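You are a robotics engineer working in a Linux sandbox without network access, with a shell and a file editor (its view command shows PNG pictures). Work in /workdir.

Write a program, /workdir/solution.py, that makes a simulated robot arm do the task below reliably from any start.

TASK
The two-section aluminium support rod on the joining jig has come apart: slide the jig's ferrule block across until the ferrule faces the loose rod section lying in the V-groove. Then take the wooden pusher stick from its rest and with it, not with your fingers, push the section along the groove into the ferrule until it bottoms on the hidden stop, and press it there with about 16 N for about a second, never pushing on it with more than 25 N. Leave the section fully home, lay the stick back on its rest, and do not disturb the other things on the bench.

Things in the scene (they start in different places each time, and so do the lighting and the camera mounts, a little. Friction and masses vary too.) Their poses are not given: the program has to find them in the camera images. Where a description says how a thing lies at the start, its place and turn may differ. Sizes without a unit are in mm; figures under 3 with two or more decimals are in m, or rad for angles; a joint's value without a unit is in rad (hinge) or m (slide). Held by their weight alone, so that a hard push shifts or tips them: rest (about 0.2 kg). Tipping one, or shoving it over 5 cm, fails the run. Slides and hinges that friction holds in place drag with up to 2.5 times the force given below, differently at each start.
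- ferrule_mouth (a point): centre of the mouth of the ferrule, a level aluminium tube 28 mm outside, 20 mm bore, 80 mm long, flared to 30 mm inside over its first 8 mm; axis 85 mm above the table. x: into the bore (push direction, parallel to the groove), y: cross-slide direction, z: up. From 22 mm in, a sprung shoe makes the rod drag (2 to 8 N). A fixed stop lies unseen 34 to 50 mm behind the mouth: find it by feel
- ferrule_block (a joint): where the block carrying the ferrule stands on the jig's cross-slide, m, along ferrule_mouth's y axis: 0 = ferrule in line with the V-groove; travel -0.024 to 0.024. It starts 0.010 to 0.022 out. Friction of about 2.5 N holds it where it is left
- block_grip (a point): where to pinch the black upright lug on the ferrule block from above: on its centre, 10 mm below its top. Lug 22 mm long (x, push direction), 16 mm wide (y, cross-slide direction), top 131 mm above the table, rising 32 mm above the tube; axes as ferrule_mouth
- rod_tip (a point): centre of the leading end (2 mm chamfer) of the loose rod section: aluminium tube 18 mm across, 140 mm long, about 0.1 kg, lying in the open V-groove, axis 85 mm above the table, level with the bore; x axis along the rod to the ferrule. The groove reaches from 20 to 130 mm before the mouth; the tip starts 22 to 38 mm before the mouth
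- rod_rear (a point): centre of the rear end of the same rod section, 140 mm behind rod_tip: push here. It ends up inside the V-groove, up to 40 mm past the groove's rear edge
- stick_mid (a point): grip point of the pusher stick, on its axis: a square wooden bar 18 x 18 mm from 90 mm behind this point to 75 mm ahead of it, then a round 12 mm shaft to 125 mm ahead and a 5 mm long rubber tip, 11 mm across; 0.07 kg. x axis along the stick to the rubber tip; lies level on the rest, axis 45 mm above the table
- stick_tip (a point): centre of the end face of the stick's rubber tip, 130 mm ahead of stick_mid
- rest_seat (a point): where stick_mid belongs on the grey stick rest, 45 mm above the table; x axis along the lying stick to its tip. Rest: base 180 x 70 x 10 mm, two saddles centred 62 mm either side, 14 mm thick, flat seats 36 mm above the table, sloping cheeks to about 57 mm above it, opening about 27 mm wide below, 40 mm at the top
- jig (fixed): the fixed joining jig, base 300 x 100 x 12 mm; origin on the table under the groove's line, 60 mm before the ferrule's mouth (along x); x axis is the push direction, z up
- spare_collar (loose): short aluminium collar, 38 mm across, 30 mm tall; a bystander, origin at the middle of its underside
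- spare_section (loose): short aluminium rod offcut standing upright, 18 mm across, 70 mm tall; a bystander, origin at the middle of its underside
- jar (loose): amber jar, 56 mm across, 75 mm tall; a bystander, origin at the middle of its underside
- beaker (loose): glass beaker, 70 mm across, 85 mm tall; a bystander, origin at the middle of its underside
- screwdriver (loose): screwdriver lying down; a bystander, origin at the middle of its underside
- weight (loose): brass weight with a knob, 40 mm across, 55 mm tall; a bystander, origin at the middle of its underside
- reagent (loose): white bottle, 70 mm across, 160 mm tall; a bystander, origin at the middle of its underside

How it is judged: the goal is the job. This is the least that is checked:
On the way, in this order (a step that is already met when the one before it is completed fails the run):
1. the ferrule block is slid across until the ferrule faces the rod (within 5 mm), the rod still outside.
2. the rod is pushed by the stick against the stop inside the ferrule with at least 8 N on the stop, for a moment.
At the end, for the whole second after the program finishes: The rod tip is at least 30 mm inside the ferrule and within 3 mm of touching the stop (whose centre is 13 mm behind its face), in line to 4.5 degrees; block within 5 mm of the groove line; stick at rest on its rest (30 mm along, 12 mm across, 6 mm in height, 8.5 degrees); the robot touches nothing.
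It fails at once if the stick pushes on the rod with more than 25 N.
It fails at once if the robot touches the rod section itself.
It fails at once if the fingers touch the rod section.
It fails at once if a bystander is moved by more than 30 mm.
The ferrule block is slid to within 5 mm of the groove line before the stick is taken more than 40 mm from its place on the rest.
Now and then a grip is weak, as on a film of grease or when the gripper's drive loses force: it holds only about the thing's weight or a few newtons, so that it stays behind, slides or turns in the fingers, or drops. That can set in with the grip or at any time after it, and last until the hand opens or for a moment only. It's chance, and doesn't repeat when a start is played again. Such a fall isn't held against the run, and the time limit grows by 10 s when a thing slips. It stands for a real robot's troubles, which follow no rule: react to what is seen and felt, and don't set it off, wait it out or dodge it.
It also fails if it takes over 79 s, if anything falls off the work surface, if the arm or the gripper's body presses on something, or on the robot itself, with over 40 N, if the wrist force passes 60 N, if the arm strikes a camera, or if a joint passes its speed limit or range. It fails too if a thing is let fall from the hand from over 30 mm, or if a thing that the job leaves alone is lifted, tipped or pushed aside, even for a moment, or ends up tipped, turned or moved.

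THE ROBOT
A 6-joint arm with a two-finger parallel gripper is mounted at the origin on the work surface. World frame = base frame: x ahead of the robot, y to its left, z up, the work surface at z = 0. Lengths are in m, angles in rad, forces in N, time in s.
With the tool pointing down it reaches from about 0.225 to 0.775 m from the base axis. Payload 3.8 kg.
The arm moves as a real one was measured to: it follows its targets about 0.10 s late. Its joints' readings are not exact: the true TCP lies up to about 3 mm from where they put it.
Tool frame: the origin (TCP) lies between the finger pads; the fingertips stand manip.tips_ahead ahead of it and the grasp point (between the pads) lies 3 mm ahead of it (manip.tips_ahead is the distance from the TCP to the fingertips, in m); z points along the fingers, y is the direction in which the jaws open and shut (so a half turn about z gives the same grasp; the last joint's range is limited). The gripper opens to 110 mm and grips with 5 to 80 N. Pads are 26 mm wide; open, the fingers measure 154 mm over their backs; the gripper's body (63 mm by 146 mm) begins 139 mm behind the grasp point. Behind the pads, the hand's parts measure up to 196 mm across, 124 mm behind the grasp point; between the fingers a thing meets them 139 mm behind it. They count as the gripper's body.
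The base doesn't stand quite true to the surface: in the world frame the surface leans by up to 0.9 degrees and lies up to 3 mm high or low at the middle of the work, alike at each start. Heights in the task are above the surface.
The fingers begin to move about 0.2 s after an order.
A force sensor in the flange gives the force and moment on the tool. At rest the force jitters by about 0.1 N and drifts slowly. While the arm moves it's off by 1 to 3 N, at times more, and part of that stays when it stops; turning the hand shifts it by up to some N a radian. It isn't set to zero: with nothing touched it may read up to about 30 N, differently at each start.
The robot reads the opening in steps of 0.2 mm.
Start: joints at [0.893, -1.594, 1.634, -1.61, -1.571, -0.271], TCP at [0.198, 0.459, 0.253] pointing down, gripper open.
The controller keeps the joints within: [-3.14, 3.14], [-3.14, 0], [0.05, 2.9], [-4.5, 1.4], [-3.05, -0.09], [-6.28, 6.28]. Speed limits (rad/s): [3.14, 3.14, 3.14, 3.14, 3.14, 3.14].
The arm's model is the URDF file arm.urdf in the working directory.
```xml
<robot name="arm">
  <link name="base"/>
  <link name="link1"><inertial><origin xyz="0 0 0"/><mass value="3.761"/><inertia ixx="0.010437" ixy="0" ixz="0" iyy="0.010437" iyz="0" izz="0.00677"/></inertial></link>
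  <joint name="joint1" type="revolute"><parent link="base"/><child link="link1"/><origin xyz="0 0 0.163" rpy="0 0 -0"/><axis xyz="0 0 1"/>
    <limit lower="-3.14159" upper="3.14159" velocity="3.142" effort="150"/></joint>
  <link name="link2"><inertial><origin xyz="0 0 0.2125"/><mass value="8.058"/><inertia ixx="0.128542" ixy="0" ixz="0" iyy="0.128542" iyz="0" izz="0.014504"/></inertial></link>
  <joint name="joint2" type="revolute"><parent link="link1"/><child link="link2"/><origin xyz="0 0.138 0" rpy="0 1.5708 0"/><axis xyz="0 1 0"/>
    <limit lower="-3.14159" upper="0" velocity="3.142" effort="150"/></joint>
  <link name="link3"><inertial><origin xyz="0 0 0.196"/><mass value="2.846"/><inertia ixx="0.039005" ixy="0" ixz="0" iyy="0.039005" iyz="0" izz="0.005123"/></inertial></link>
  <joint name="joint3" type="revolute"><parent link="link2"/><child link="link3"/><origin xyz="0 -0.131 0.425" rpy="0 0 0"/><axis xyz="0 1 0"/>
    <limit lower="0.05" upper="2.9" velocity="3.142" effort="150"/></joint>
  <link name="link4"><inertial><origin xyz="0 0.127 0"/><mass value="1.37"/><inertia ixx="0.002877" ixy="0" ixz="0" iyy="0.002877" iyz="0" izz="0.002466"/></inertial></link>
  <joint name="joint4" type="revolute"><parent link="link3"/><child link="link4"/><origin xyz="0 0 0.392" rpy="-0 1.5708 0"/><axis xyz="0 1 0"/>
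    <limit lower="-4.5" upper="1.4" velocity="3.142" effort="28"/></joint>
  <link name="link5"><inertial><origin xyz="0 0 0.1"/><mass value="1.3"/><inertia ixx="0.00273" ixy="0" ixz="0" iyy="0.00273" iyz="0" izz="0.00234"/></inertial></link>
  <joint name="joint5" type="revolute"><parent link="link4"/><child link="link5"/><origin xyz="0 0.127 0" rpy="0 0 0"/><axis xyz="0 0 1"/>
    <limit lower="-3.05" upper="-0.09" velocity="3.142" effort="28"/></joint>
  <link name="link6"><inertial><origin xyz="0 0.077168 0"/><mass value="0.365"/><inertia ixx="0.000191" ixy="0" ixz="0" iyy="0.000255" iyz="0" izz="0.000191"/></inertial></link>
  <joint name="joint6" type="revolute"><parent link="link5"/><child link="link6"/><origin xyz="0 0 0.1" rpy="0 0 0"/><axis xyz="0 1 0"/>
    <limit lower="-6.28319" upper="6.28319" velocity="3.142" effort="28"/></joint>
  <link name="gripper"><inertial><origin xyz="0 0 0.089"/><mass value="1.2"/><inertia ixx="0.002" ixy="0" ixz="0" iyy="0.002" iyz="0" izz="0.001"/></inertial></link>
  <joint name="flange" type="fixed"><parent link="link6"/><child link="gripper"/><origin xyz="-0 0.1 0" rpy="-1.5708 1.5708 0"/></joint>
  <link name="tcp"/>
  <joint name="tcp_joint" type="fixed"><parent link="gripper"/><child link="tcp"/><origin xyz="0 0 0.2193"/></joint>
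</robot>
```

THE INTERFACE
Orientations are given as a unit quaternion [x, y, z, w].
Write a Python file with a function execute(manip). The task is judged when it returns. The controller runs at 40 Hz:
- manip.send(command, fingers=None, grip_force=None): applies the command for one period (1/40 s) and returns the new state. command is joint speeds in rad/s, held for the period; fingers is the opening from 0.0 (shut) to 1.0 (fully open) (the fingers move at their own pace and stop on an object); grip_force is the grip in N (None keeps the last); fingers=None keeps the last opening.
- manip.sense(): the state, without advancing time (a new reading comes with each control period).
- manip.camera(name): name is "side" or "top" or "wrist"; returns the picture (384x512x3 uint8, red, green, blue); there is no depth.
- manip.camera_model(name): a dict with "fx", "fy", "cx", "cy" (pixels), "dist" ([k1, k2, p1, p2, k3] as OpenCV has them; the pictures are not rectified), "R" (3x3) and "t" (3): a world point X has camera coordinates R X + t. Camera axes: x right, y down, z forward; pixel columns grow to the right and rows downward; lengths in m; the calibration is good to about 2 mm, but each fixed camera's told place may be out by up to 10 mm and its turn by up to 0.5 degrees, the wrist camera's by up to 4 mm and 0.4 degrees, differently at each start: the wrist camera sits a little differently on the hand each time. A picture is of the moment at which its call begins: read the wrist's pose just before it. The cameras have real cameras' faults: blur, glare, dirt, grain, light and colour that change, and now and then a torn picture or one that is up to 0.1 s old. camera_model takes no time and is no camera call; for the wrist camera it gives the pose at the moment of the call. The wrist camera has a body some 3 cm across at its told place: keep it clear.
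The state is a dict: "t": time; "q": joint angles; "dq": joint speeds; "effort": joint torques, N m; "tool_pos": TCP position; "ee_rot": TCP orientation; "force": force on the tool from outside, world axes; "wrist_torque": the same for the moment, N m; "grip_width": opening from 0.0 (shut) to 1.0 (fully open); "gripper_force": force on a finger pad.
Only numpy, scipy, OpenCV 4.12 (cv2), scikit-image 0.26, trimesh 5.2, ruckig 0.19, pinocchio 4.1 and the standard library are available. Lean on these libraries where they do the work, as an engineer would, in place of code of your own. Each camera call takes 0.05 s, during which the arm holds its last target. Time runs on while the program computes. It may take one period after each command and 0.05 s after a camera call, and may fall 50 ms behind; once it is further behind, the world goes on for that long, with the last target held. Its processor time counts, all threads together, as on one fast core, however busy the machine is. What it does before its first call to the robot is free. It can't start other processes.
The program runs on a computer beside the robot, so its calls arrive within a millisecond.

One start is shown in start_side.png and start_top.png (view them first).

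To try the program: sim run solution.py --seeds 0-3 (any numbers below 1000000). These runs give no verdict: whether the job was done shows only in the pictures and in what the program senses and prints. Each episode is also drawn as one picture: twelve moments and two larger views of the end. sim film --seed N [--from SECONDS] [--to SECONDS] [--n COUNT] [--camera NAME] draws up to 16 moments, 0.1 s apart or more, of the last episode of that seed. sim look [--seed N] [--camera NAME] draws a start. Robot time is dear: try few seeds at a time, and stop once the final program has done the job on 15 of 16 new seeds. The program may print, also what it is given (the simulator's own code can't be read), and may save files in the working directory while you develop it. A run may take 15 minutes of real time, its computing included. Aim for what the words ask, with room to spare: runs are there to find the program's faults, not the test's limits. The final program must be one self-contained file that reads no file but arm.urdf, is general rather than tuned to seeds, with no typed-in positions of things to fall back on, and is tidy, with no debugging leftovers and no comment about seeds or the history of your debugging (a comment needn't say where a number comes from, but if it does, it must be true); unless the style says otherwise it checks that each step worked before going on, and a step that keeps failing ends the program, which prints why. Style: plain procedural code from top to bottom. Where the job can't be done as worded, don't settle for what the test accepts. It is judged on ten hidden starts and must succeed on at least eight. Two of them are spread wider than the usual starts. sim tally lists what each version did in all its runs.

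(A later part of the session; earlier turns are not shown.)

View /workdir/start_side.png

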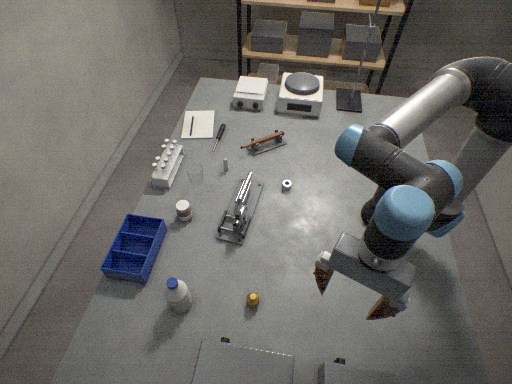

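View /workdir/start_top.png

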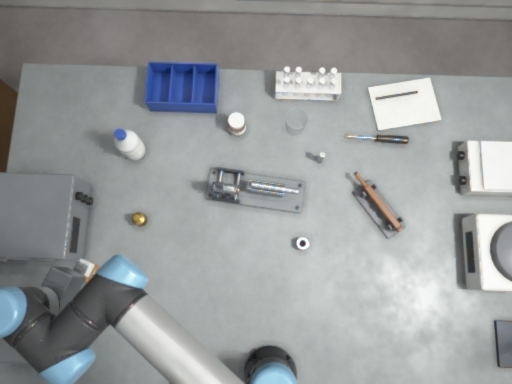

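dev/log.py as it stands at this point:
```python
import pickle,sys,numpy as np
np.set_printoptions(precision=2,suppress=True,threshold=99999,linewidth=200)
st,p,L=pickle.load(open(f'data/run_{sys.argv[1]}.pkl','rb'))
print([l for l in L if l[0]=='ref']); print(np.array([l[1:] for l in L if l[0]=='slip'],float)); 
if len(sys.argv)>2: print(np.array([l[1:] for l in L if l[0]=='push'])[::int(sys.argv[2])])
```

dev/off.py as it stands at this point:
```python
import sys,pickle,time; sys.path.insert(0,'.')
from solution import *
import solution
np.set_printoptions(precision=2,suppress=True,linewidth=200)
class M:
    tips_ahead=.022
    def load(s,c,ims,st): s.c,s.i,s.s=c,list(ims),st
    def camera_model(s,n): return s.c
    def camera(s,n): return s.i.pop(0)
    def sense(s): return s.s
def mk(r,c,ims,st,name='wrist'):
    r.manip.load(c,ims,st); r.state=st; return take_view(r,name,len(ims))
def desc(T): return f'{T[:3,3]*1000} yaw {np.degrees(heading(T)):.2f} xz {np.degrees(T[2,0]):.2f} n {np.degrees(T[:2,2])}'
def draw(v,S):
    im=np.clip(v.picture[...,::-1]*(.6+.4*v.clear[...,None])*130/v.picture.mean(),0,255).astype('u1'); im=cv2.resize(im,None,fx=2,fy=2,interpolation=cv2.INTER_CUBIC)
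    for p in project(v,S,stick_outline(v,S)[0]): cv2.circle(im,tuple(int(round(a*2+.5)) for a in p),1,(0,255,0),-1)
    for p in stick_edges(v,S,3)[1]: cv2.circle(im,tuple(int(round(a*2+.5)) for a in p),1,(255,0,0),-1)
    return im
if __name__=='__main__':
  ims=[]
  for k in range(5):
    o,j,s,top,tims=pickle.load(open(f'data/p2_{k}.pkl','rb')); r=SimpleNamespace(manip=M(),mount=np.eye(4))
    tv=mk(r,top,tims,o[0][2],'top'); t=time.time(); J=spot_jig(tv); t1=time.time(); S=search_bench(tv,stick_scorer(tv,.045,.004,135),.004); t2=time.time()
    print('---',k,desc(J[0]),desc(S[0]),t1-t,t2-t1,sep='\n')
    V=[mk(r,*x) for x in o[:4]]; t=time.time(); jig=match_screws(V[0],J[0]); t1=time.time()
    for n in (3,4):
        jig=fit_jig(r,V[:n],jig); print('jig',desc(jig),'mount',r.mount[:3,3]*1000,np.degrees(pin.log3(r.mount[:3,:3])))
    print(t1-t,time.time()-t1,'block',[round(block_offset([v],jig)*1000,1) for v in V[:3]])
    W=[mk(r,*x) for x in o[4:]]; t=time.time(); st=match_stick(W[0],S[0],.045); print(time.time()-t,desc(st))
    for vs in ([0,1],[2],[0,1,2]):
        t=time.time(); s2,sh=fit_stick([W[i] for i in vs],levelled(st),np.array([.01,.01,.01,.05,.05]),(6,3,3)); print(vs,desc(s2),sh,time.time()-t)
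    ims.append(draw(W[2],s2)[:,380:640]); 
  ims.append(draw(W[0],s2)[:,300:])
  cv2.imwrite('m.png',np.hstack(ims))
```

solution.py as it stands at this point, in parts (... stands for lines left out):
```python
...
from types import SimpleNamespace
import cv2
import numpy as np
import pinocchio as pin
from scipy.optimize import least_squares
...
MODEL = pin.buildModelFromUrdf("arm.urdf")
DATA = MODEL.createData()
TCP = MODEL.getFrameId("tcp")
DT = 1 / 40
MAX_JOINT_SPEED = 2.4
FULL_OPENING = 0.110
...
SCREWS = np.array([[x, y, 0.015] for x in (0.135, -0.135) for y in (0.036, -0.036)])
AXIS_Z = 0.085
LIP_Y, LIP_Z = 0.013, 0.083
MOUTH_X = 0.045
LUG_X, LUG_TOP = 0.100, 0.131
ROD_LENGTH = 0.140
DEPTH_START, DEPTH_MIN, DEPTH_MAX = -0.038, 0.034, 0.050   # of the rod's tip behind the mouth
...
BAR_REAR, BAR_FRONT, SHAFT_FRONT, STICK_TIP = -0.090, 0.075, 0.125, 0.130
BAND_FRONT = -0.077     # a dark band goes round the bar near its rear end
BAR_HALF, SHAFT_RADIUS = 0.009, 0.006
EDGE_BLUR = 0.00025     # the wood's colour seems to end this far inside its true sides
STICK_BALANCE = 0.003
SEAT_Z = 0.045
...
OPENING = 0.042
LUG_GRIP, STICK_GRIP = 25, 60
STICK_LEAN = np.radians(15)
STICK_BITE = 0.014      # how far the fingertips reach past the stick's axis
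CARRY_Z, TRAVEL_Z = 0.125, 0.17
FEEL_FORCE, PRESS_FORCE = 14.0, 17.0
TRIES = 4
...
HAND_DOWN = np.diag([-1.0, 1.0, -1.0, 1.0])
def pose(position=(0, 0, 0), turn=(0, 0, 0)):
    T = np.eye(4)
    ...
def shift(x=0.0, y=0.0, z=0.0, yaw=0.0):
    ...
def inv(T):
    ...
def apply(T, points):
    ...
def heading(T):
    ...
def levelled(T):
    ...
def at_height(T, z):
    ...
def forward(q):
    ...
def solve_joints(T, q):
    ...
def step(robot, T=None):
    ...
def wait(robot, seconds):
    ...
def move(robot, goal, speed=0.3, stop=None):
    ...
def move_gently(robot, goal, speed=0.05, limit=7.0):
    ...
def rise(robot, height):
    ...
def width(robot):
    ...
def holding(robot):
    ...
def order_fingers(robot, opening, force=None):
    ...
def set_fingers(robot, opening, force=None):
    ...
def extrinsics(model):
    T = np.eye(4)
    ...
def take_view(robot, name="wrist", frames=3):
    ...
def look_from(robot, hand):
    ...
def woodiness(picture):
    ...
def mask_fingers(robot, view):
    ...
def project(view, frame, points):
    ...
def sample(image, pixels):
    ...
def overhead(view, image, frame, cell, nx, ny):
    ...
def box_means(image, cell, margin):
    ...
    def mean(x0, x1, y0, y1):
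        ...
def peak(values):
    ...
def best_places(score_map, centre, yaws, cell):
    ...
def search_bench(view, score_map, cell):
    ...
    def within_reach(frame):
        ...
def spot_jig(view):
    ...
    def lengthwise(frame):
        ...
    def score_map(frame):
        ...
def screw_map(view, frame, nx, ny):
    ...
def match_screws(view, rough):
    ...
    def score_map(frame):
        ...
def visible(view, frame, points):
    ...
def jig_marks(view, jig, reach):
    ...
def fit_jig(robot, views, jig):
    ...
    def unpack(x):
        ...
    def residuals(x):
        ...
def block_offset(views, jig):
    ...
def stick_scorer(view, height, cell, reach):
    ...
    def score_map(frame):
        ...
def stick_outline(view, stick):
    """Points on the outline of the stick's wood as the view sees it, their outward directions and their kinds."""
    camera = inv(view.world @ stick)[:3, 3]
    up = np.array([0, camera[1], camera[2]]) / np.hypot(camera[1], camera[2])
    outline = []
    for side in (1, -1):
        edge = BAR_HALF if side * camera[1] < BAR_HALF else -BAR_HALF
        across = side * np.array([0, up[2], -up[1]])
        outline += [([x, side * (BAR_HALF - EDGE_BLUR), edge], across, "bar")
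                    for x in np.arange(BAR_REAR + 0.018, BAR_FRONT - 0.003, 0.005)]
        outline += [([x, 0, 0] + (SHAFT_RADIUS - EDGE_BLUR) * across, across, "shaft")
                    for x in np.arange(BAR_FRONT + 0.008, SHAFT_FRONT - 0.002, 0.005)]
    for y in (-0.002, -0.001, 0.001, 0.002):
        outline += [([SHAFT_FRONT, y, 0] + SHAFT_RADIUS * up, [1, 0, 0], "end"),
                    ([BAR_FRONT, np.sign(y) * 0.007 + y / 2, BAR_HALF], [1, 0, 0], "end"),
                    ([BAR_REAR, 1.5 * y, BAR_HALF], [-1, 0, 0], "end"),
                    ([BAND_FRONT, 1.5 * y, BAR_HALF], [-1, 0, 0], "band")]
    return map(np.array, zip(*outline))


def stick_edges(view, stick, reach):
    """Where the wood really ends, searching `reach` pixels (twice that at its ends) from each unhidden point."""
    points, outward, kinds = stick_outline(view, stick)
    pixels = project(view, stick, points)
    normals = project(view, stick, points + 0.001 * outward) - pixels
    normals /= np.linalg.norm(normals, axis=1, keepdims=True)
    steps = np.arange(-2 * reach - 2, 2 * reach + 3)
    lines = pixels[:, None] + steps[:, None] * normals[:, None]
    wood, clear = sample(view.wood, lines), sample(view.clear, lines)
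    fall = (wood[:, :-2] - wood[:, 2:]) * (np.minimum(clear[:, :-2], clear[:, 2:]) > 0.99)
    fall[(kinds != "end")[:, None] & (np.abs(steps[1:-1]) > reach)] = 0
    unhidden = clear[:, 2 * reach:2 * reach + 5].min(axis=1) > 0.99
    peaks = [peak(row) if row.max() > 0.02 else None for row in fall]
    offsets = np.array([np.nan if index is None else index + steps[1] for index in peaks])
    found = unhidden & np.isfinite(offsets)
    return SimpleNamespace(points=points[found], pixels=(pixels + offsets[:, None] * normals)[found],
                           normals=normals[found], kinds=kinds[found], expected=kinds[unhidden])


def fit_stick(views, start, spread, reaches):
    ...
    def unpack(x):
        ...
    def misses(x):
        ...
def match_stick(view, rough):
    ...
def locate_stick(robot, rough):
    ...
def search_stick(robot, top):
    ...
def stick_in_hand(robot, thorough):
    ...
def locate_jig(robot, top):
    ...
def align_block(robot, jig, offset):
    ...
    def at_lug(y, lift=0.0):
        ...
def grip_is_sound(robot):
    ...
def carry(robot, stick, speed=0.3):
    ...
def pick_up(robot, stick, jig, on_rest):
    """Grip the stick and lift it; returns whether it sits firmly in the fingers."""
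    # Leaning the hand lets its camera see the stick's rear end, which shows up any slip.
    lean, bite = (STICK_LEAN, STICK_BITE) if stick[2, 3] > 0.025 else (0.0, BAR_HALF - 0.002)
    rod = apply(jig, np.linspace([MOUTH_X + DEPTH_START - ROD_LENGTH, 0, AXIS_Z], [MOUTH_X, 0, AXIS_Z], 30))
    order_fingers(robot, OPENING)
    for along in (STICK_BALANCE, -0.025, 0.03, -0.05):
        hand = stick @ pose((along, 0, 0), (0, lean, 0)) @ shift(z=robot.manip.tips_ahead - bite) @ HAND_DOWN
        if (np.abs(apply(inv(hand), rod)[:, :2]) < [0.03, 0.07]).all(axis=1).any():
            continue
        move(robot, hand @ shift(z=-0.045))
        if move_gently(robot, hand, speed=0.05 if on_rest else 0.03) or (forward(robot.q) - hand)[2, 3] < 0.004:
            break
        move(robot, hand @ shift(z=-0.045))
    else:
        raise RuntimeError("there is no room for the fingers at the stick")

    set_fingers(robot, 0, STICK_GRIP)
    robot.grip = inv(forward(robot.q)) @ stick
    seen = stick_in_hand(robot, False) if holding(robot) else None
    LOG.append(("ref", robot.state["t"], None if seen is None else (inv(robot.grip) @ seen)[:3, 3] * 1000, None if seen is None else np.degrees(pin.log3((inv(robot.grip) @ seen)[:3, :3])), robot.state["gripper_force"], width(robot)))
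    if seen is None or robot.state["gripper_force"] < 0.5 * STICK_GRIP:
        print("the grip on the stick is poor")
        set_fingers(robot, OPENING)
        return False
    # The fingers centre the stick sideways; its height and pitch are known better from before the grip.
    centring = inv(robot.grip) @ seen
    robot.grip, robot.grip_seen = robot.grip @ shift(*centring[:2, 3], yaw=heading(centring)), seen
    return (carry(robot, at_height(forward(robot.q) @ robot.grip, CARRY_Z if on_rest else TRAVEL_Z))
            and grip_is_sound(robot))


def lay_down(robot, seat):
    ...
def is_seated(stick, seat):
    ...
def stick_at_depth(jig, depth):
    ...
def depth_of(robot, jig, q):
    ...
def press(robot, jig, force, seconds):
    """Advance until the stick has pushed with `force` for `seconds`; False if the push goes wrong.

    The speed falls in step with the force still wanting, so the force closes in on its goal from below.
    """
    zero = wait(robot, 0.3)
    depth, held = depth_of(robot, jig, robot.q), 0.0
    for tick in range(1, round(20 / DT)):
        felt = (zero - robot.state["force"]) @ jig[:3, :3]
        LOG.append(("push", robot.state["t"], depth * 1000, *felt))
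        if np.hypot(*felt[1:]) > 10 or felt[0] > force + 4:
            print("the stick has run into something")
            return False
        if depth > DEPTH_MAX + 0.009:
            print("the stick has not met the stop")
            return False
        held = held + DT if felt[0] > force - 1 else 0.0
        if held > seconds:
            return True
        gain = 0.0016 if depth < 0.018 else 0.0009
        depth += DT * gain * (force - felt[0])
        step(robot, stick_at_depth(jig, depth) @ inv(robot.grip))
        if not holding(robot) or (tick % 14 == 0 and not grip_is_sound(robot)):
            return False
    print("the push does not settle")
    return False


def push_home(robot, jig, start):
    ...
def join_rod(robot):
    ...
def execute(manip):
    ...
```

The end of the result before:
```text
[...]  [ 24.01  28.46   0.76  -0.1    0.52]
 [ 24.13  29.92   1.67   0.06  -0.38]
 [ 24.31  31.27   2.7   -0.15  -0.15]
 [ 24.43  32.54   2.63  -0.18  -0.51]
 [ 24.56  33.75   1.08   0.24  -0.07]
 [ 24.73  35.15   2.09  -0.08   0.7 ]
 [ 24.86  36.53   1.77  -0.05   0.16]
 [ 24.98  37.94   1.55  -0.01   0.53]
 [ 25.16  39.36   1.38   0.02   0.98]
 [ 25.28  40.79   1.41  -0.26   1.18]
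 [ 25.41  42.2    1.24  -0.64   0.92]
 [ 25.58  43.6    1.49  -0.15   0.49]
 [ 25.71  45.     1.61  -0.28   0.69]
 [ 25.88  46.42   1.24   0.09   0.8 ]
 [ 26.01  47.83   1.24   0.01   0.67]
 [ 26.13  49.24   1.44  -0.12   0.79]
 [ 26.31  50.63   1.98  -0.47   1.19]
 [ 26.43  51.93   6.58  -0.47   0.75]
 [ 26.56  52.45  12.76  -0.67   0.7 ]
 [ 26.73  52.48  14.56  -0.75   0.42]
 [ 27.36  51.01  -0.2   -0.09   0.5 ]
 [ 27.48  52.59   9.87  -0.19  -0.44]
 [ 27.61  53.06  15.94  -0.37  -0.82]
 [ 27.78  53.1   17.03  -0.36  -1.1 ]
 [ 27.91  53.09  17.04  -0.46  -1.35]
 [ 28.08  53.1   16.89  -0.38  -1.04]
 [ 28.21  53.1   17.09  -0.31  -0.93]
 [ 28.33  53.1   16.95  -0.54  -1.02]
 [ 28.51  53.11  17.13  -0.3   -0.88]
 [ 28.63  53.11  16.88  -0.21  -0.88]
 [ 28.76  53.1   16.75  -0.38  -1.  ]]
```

```bash
cd /workdir; cat > dev/o3.py <<'E'
from off import *
st,pics,L=pickle.load(open('data/run_1.pkl','rb'))
r=SimpleNamespace(manip=M()); r.mount=pose([0.0005,0.0017,0.0013],[-0.0022,-0.0004,0.0177]); w=[p for p in pics if p[0]=='wrist']; r.eye=extrinsics(w[0][2])@forward(w[0][1]['q'])
ims=[]
def at(t):
    n,s,c,p=min(pics,key=lambda p:abs(p[1]['t']-t)); return mk(r,c,[p],s)
v=at(14.5); S=match_stick(v,shift(.4156,-.3988,yaw=np.radians(47.9))); print(desc(S)); ims.append(draw(v,S)[:,300:720])
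v=at(16.8); ims.append(draw(v,S)[:,300:720]); f=fit_stick([v],S,np.array([0.01, 0.003, 0.008, 0.1, 0.03]), (10, 3)); print(desc(inv(S)@f.pose),f.good,f.score); ims.append(draw(v,f.pose)[:,300:720])
G=inv(v.hand)@S; v=at(28); ims.append(draw(v,v.hand@G)[:,300:720])
cv2.imwrite('m.png',np.hstack(ims))
E
python3 dev/o3.py
```

View /workdir/m.png

```text
[ 415.63 -398.76   43.51] yaw 47.86 xz 0.83 n [-0.56 -0.61]
Traceback (most recent call last):
  File "/workdir/dev/o3.py", line 7, in <module>
    v=at(14.5); S=match_stick(v,shift(.4156,-.3988,yaw=np.radians(47.9))); print(desc(S)); ims.append(draw(v,S)[:,300:720])
                                                                                                      ~~~~^^^^^
  File "/workdir/dev/off.py", line 16, in draw
    for p in project(v,S,stick_outline(v,S)[0]): cv2.circle(im,tuple(int(round(a*2+.5)) for a in p),1,(0,255,0),-1)
                         ~~~~~~~~~~~~~~~~~~^^^
TypeError: 'map' object is not subscriptable
```

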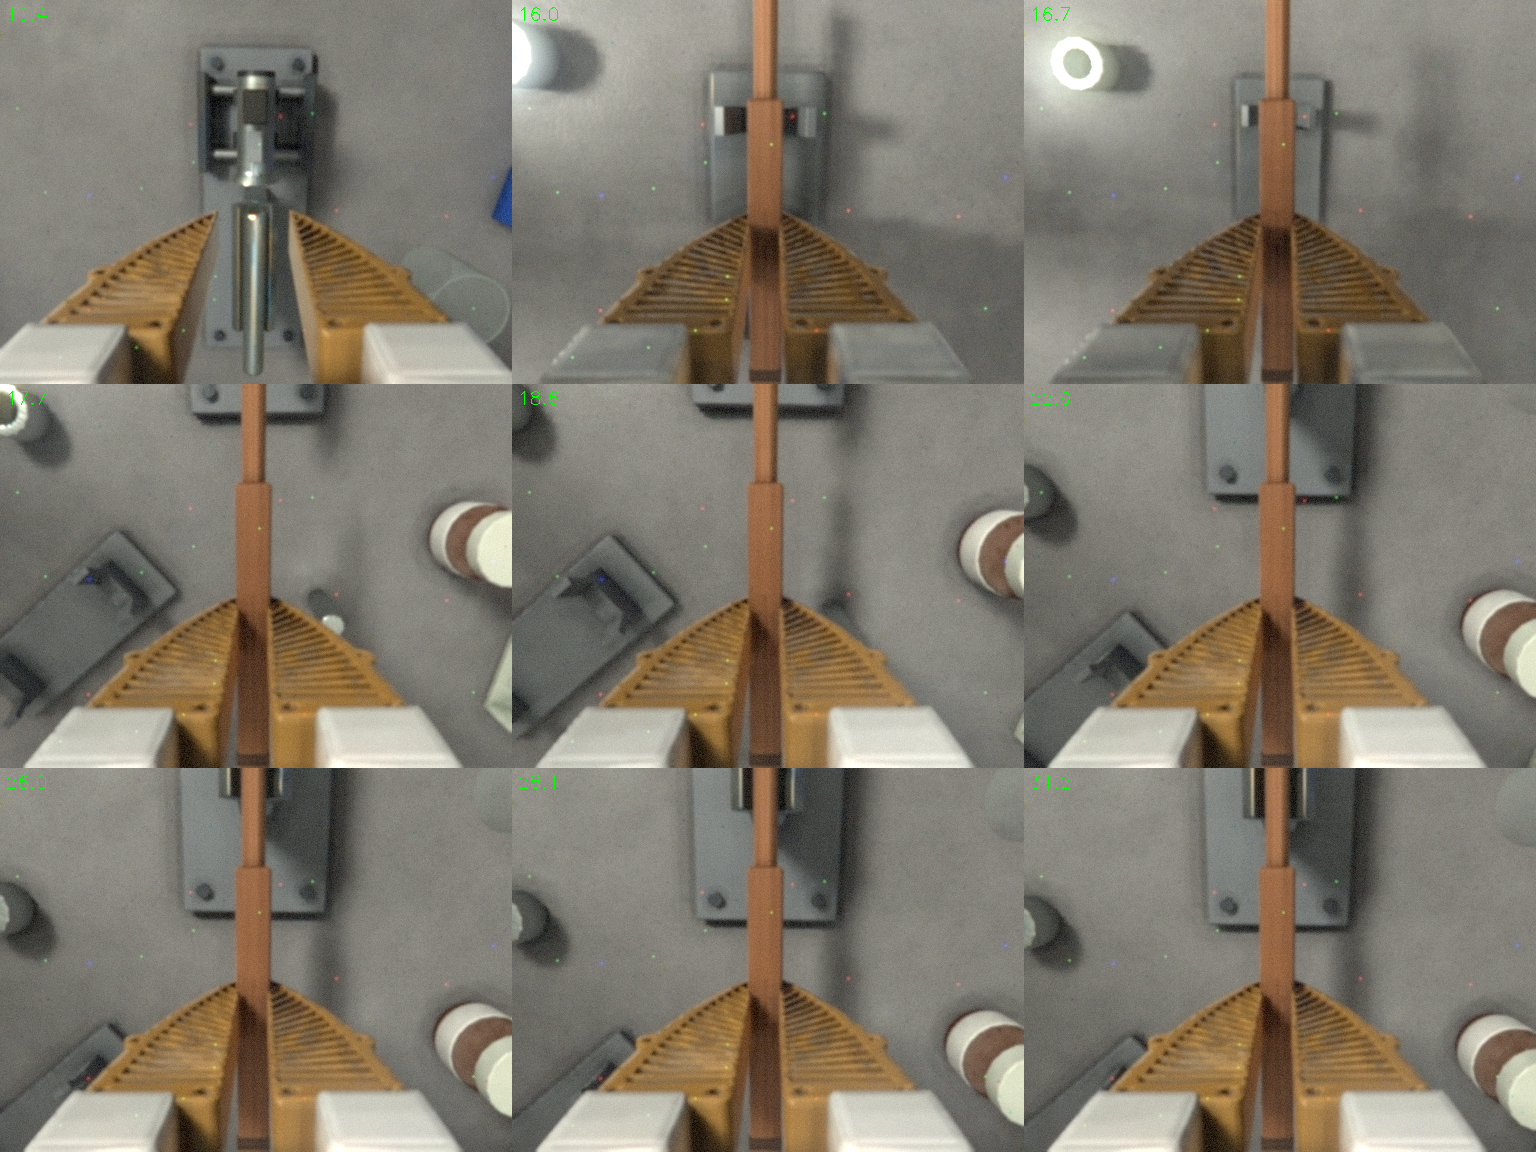

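```bash
cd /workdir; sed -i 's/stick_outline(v,S)\[0\]/next(stick_outline(v,S))/; s/stick_edges(v,S,3)\[1\]/stick_edges(v,S,3).pixels/' dev/off.py; python3 dev/o3.py
```

View /workdir/m.png

```text
[ 415.63 -398.76   43.51] yaw 47.86 xz 0.83 n [-0.56 -0.61]
[4.72 0.02 3.89] yaw 0.29 xz -1.12 n [1.12 0.  ] True 29.718657430975647
```

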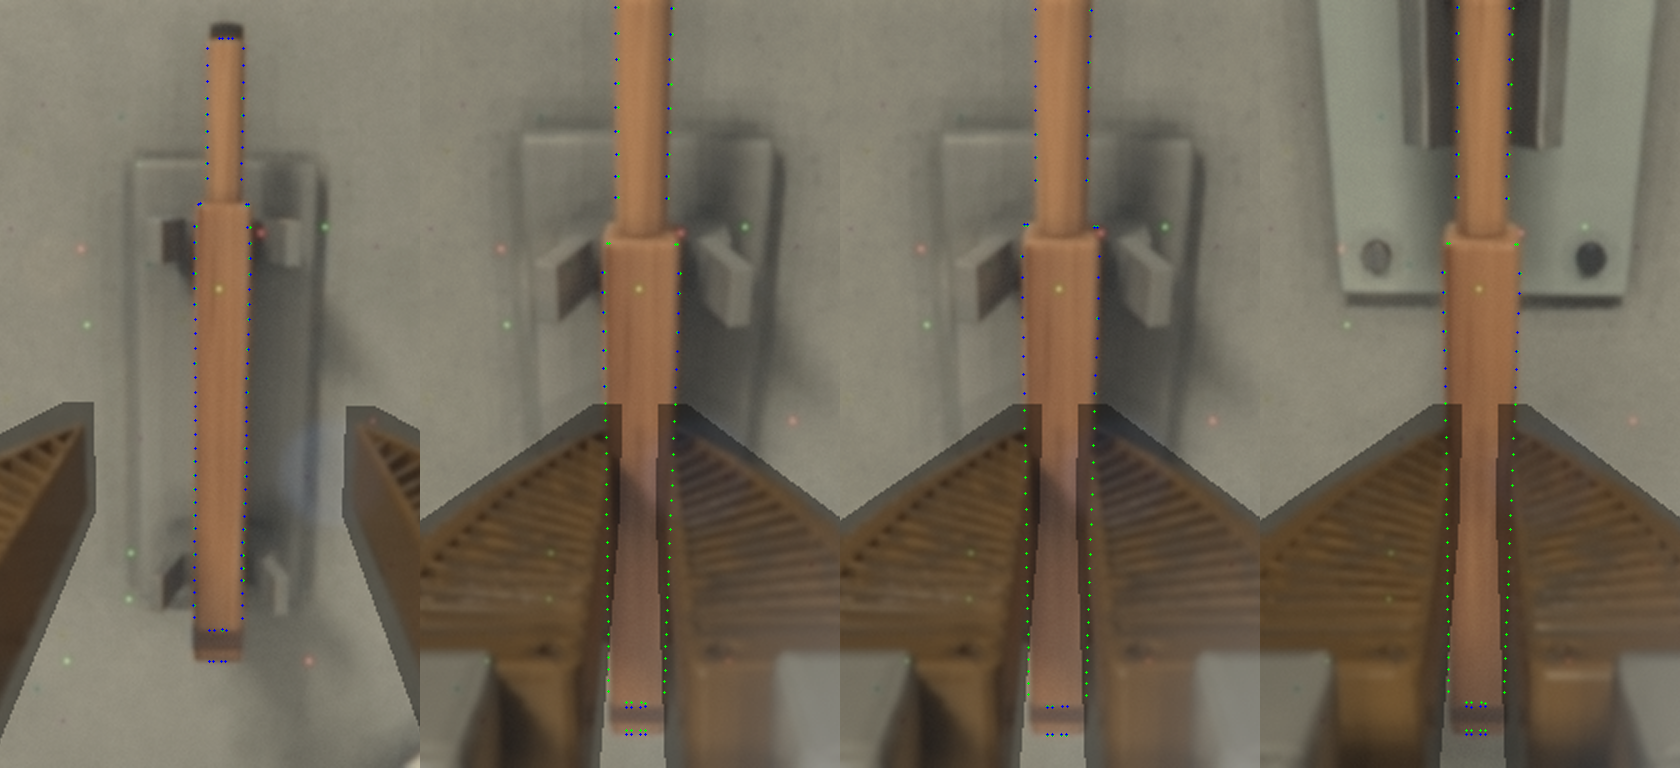

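```bash
cd /workdir; python3 - <<'E'
s=open('solution.py').read()
s=s.replace('''    for y in (-0.002, -0.001, 0.001, 0.002):
''','''    front = BAR_HALF if camera[0] < BAR_FRONT else -BAR_HALF
    rear = BAR_HALF if camera[0] > BAR_REAR else -BAR_HALF
    for y in (-0.002, -0.001, 0.001, 0.002):
''').replace("y / 2, BAR_HALF], [1","y / 2, front], [1").replace("[BAR_REAR, 1.5 * y, BAR_HALF]","[BAR_REAR, 1.5 * y, rear]")
s=s.replace('''    fall[(kinds != "end")[:, None] & (np.abs(steps[1:-1]) > reach)] = 0
''','''    limits = np.select([kinds == "end", kinds == "band"], [2 * reach, min(reach, 4)], reach)
    fall[np.abs(steps[1:-1]) > limits[:, None]] = 0
''')
s=s.replace("shift(*centring[:2, 3], yaw","shift(y=centring[1, 3], yaw").replace("its height and pitch are known better","the rest of its pose is known better").replace("DEPTH_MAX + 0.009","DEPTH_MAX + 0.011")
open('solution.py','w').write(s)
E
python3 dev/o3.py; cat solution.py dev/wrap.py > dev/t.py; sim run dev/t.py --seeds 40-43; for i in 2 3 4 5; do python3 dev/log.py $i | awk 'NR==1||NR%4==0'; done
```

```text
[ 415.31 -399.11   44.35] yaw 47.85 xz 2.10 n [-1.42 -1.54]
[-0.29  0.01  0.78] yaw 0.30 xz -0.87 n [0.87 0.  ] True 29.653938991025882
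seed 40: ran (66.21 s, 1.53 s of it while the program computed)
  peaks (forces smoothed over 0.04 s; joint_speed as a share of its limit): {'wrist_N': 16.17, 'joint_speed': 0.69}
  printed:
    the ferrule is -0.5 mm from the groove's line
    15.0333 [ 0.5633  0.2331 -0.0094] [-0.0014  0.0063] [ 0.4861 -0.3988  0.0407] 0.013093608051665281 [-0.0042  0.0003  0.001 ] [-0.0012 -0.0013  0.0136]
    the stick has slipped in the fingers 20.8333 (array([ 0.003 , -0.0001, -0.002 ]), array([ 0.0031, -0.0002,  0.0025]))
    the stick has slipped in the fingers 33.5833 (array([ 0.0037, -0.0001, -0.0009]), array([ 0.0037, -0.0003,  0.0028]))
    the rod is on its stop, 49.8 mm in
    done: the rod is home and the stick is on its rest
    record 5
seed 41: ran (51.67 s, 0.47 s of it while the program computed)
  peaks (forces smoothed over 0.04 s; joint_speed as a share of its limit): {'wrist_N': 18.35, 'joint_speed': 0.69}
  printed:
    the ferrule is 0.9 mm from the groove's line
    14.4917 [ 0.4838  0.0759 -0.0041] [0.0091 0.0169] [ 0.4137 -0.2426  0.0469] 0.04793802923630099 [ 0.001  -0.0047  0.0001] [-0.0091 -0.0011  0.016 ]
    the rod is stuck 10.8 mm in, short of the stop
    the rod is on its stop, 40.0 mm in
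    done: the rod is home and the stick is on its rest
    record 3
seed 42: ran (37.33 s, 0.48 s of it while the program computed)
  peaks (forces smoothed over 0.04 s; joint_speed as a share of its limit): {'wrist_N': 16.9, 'joint_speed': 0.69}
  printed:
    the ferrule is 0.8 mm from the groove's line
    14.8333 [ 0.6273  0.1779 -0.0067] [0.0101 0.0108] [ 0.501  -0.3813  0.0446] 0.021568986633616737 [-0.0013 -0.0017  0.0006] [-0.0017 -0.0012  0.0145]
    the rod is on its stop, 49.0 mm in
    done: the rod is home and the stick is on its rest
    record 2
seed 43: ran (59.17 s, 0.62 s of it while the program computed)
  peaks (forces smoothed over 0.04 s; joint_speed as a share of its limit): {'wrist_N': 17.33, 'joint_speed': 0.69}
  printed:
    the ferrule is -0.1 mm from the groove's line
    14.8083 [ 0.4851 -0.0412 -0.0034] [-0.0026  0.0092] [ 0.4512 -0.4142  0.046 ] 0.03623076995664653 [-0.0003 -0.0047  0.0003] [-0.0008 -0.0004  0.0209]
    the rod is stuck 11.2 mm in, short of the stop
    the rod is on its stop, 38.2 mm in
    done: the rod is home and the stick is on its rest
    record 4
seed 40 drawn, picture: /workdir/pics/film_13_40.png
seed 41 drawn, picture: /workdir/pics/film_13_41.png
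seed 42 drawn, picture: /workdir/pics/film_13_42.png
seed 43 drawn, picture: /workdir/pics/film_13_43.png
4 run
[('ref', 17.0083, array([-2.85,  0.01, -1.84]), array([0.  , 1.15, 0.58]), 59.99067078319058, 0.015560271493212667)]
 [19.96  0.    1.15 -0.06  0.87  1.04 59.99]
 [21.56  0.    1.39 -0.09  0.71  1.24 59.99]
 [23.16  0.    1.65 -0.2   1.45  1.21 59.99]
 [24.76  0.    1.61 -0.22  1.04  1.26 59.99]
 [26.36  0.    1.62 -0.28  1.47  1.44 59.99]
 [28.81  0.    1.53 -0.13  2.04  1.34 59.99]
[('ref', 16.6417, array([-0.04,  0.56,  0.69]), array([-0.  ,  0.84,  0.64]), 59.99197467095655, 0.015560271493212667), ('ref', 32.8917, array([0.19, 0.6 , 1.08]), array([-0.  , -0.08,  0.64]), 59.99350676967879, 0.015560271493212667)]
 [19.37  0.    0.19 -0.03 -2.76  0.28 59.99]
 [20.97  0.    0.02 -0.06 -2.94  0.05 59.99]
 [23.39  0.    0.18  0.05 -2.85  0.93 59.99]
 [26.22  0.    0.36 -0.04 -1.9   0.24 59.99]
 [36.02  0.   -0.5  -0.07 -2.79 -0.02 59.99]
 [37.62  0.   -0.5  -0.09 -2.6   0.09 59.99]
 [39.22  0.   -0.61 -0.13 -2.66 -0.33 59.99]
 [40.82  0.   -0.64 -0.11 -2.55 -0.32 59.99]
 [43.19  0.   -0.56 -0.11 -2.35  0.06 59.99]
[('ref', 16.9833, array([-3.03, -0.4 , -0.66]), array([0.  , 0.12, 0.51]), 59.98724889127516, 0.015560271493212667), ('ref', 22.3083, array([-2.46, -0.47, -1.1 ]), array([0.  , 0.72, 0.51]), 59.99002142681093, 0.013943619909502263), ('ref', 39.9083, array([-2.82, -0.52,  1.03]), array([-0.  , -1.51,  0.5 ]), 59.98781101479835, 0.013943619909502263)]
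 [25.13  0.    0.66  0.01 -0.27  0.33 59.99]
 [26.73  0.    0.31  0.04 -0.42  0.21 59.99]
 [29.18  0.   -0.09  0.19 -1.34  0.43 59.99]
 [32.13  0.   -0.13  0.19  0.62 -0.22 59.99]
 [43.13  0.    2.64  0.04 -2.11  2.31 59.99]
 [44.73  0.    2.65  0.06 -1.93  2.24 59.99]
 [45.93  1.    2.63  0.05 -2.32  2.2  59.99]
 [47.79  0.    2.75  0.04 -1.53  1.16 59.99]
 [50.02  0.    2.39  0.14 -2.8   2.61 59.99]
 [53.02  0.   -0.76  0.15 -0.65 -0.7  59.99]]
[('ref', 17.2333, array([-4.88, -1.24, -0.51]), array([-0.  , -1.01,  0.5 ]), 59.99165429551795, 0.015560271493212667), ('ref', 31.1833, array([-5.3 , -1.24, -1.  ]), array([-0.  , -1.13,  0.53]), 59.992389981598535, 0.015560271493212667), ('ref', 43.975, array([-3.71, -1.28, -1.35]), array([-0.  ,  0.4 ,  0.58]), 59.992751106728974, 0.015560271493212667)]
 [19.63  1.    2.75 -0.1  -1.76  2.33 59.99]
 [23.1   0.   -3.53  0.1   0.95 -2.89 59.99]
 [33.58  1.    3.66 -0.1  -0.89  2.84 59.99]
 [44.6   0.   -0.2   0.   -0.48 -0.12 59.99]
 [47.85  0.    1.68 -0.05 -2.76  1.47 59.99]
 [49.45  0.    2.09 -0.03 -2.69  1.85 59.99]
 [51.05  0.    2.43 -0.2  -1.43  1.46 59.99]
 [52.65  0.    2.21 -0.14 -1.78  1.32 59.99]
 [54.25  0.    2.19 -0.03 -2.04  1.42 59.99]
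 [57.58  0.    2.35 -0.06 -2.57  2.02 59.99]
```

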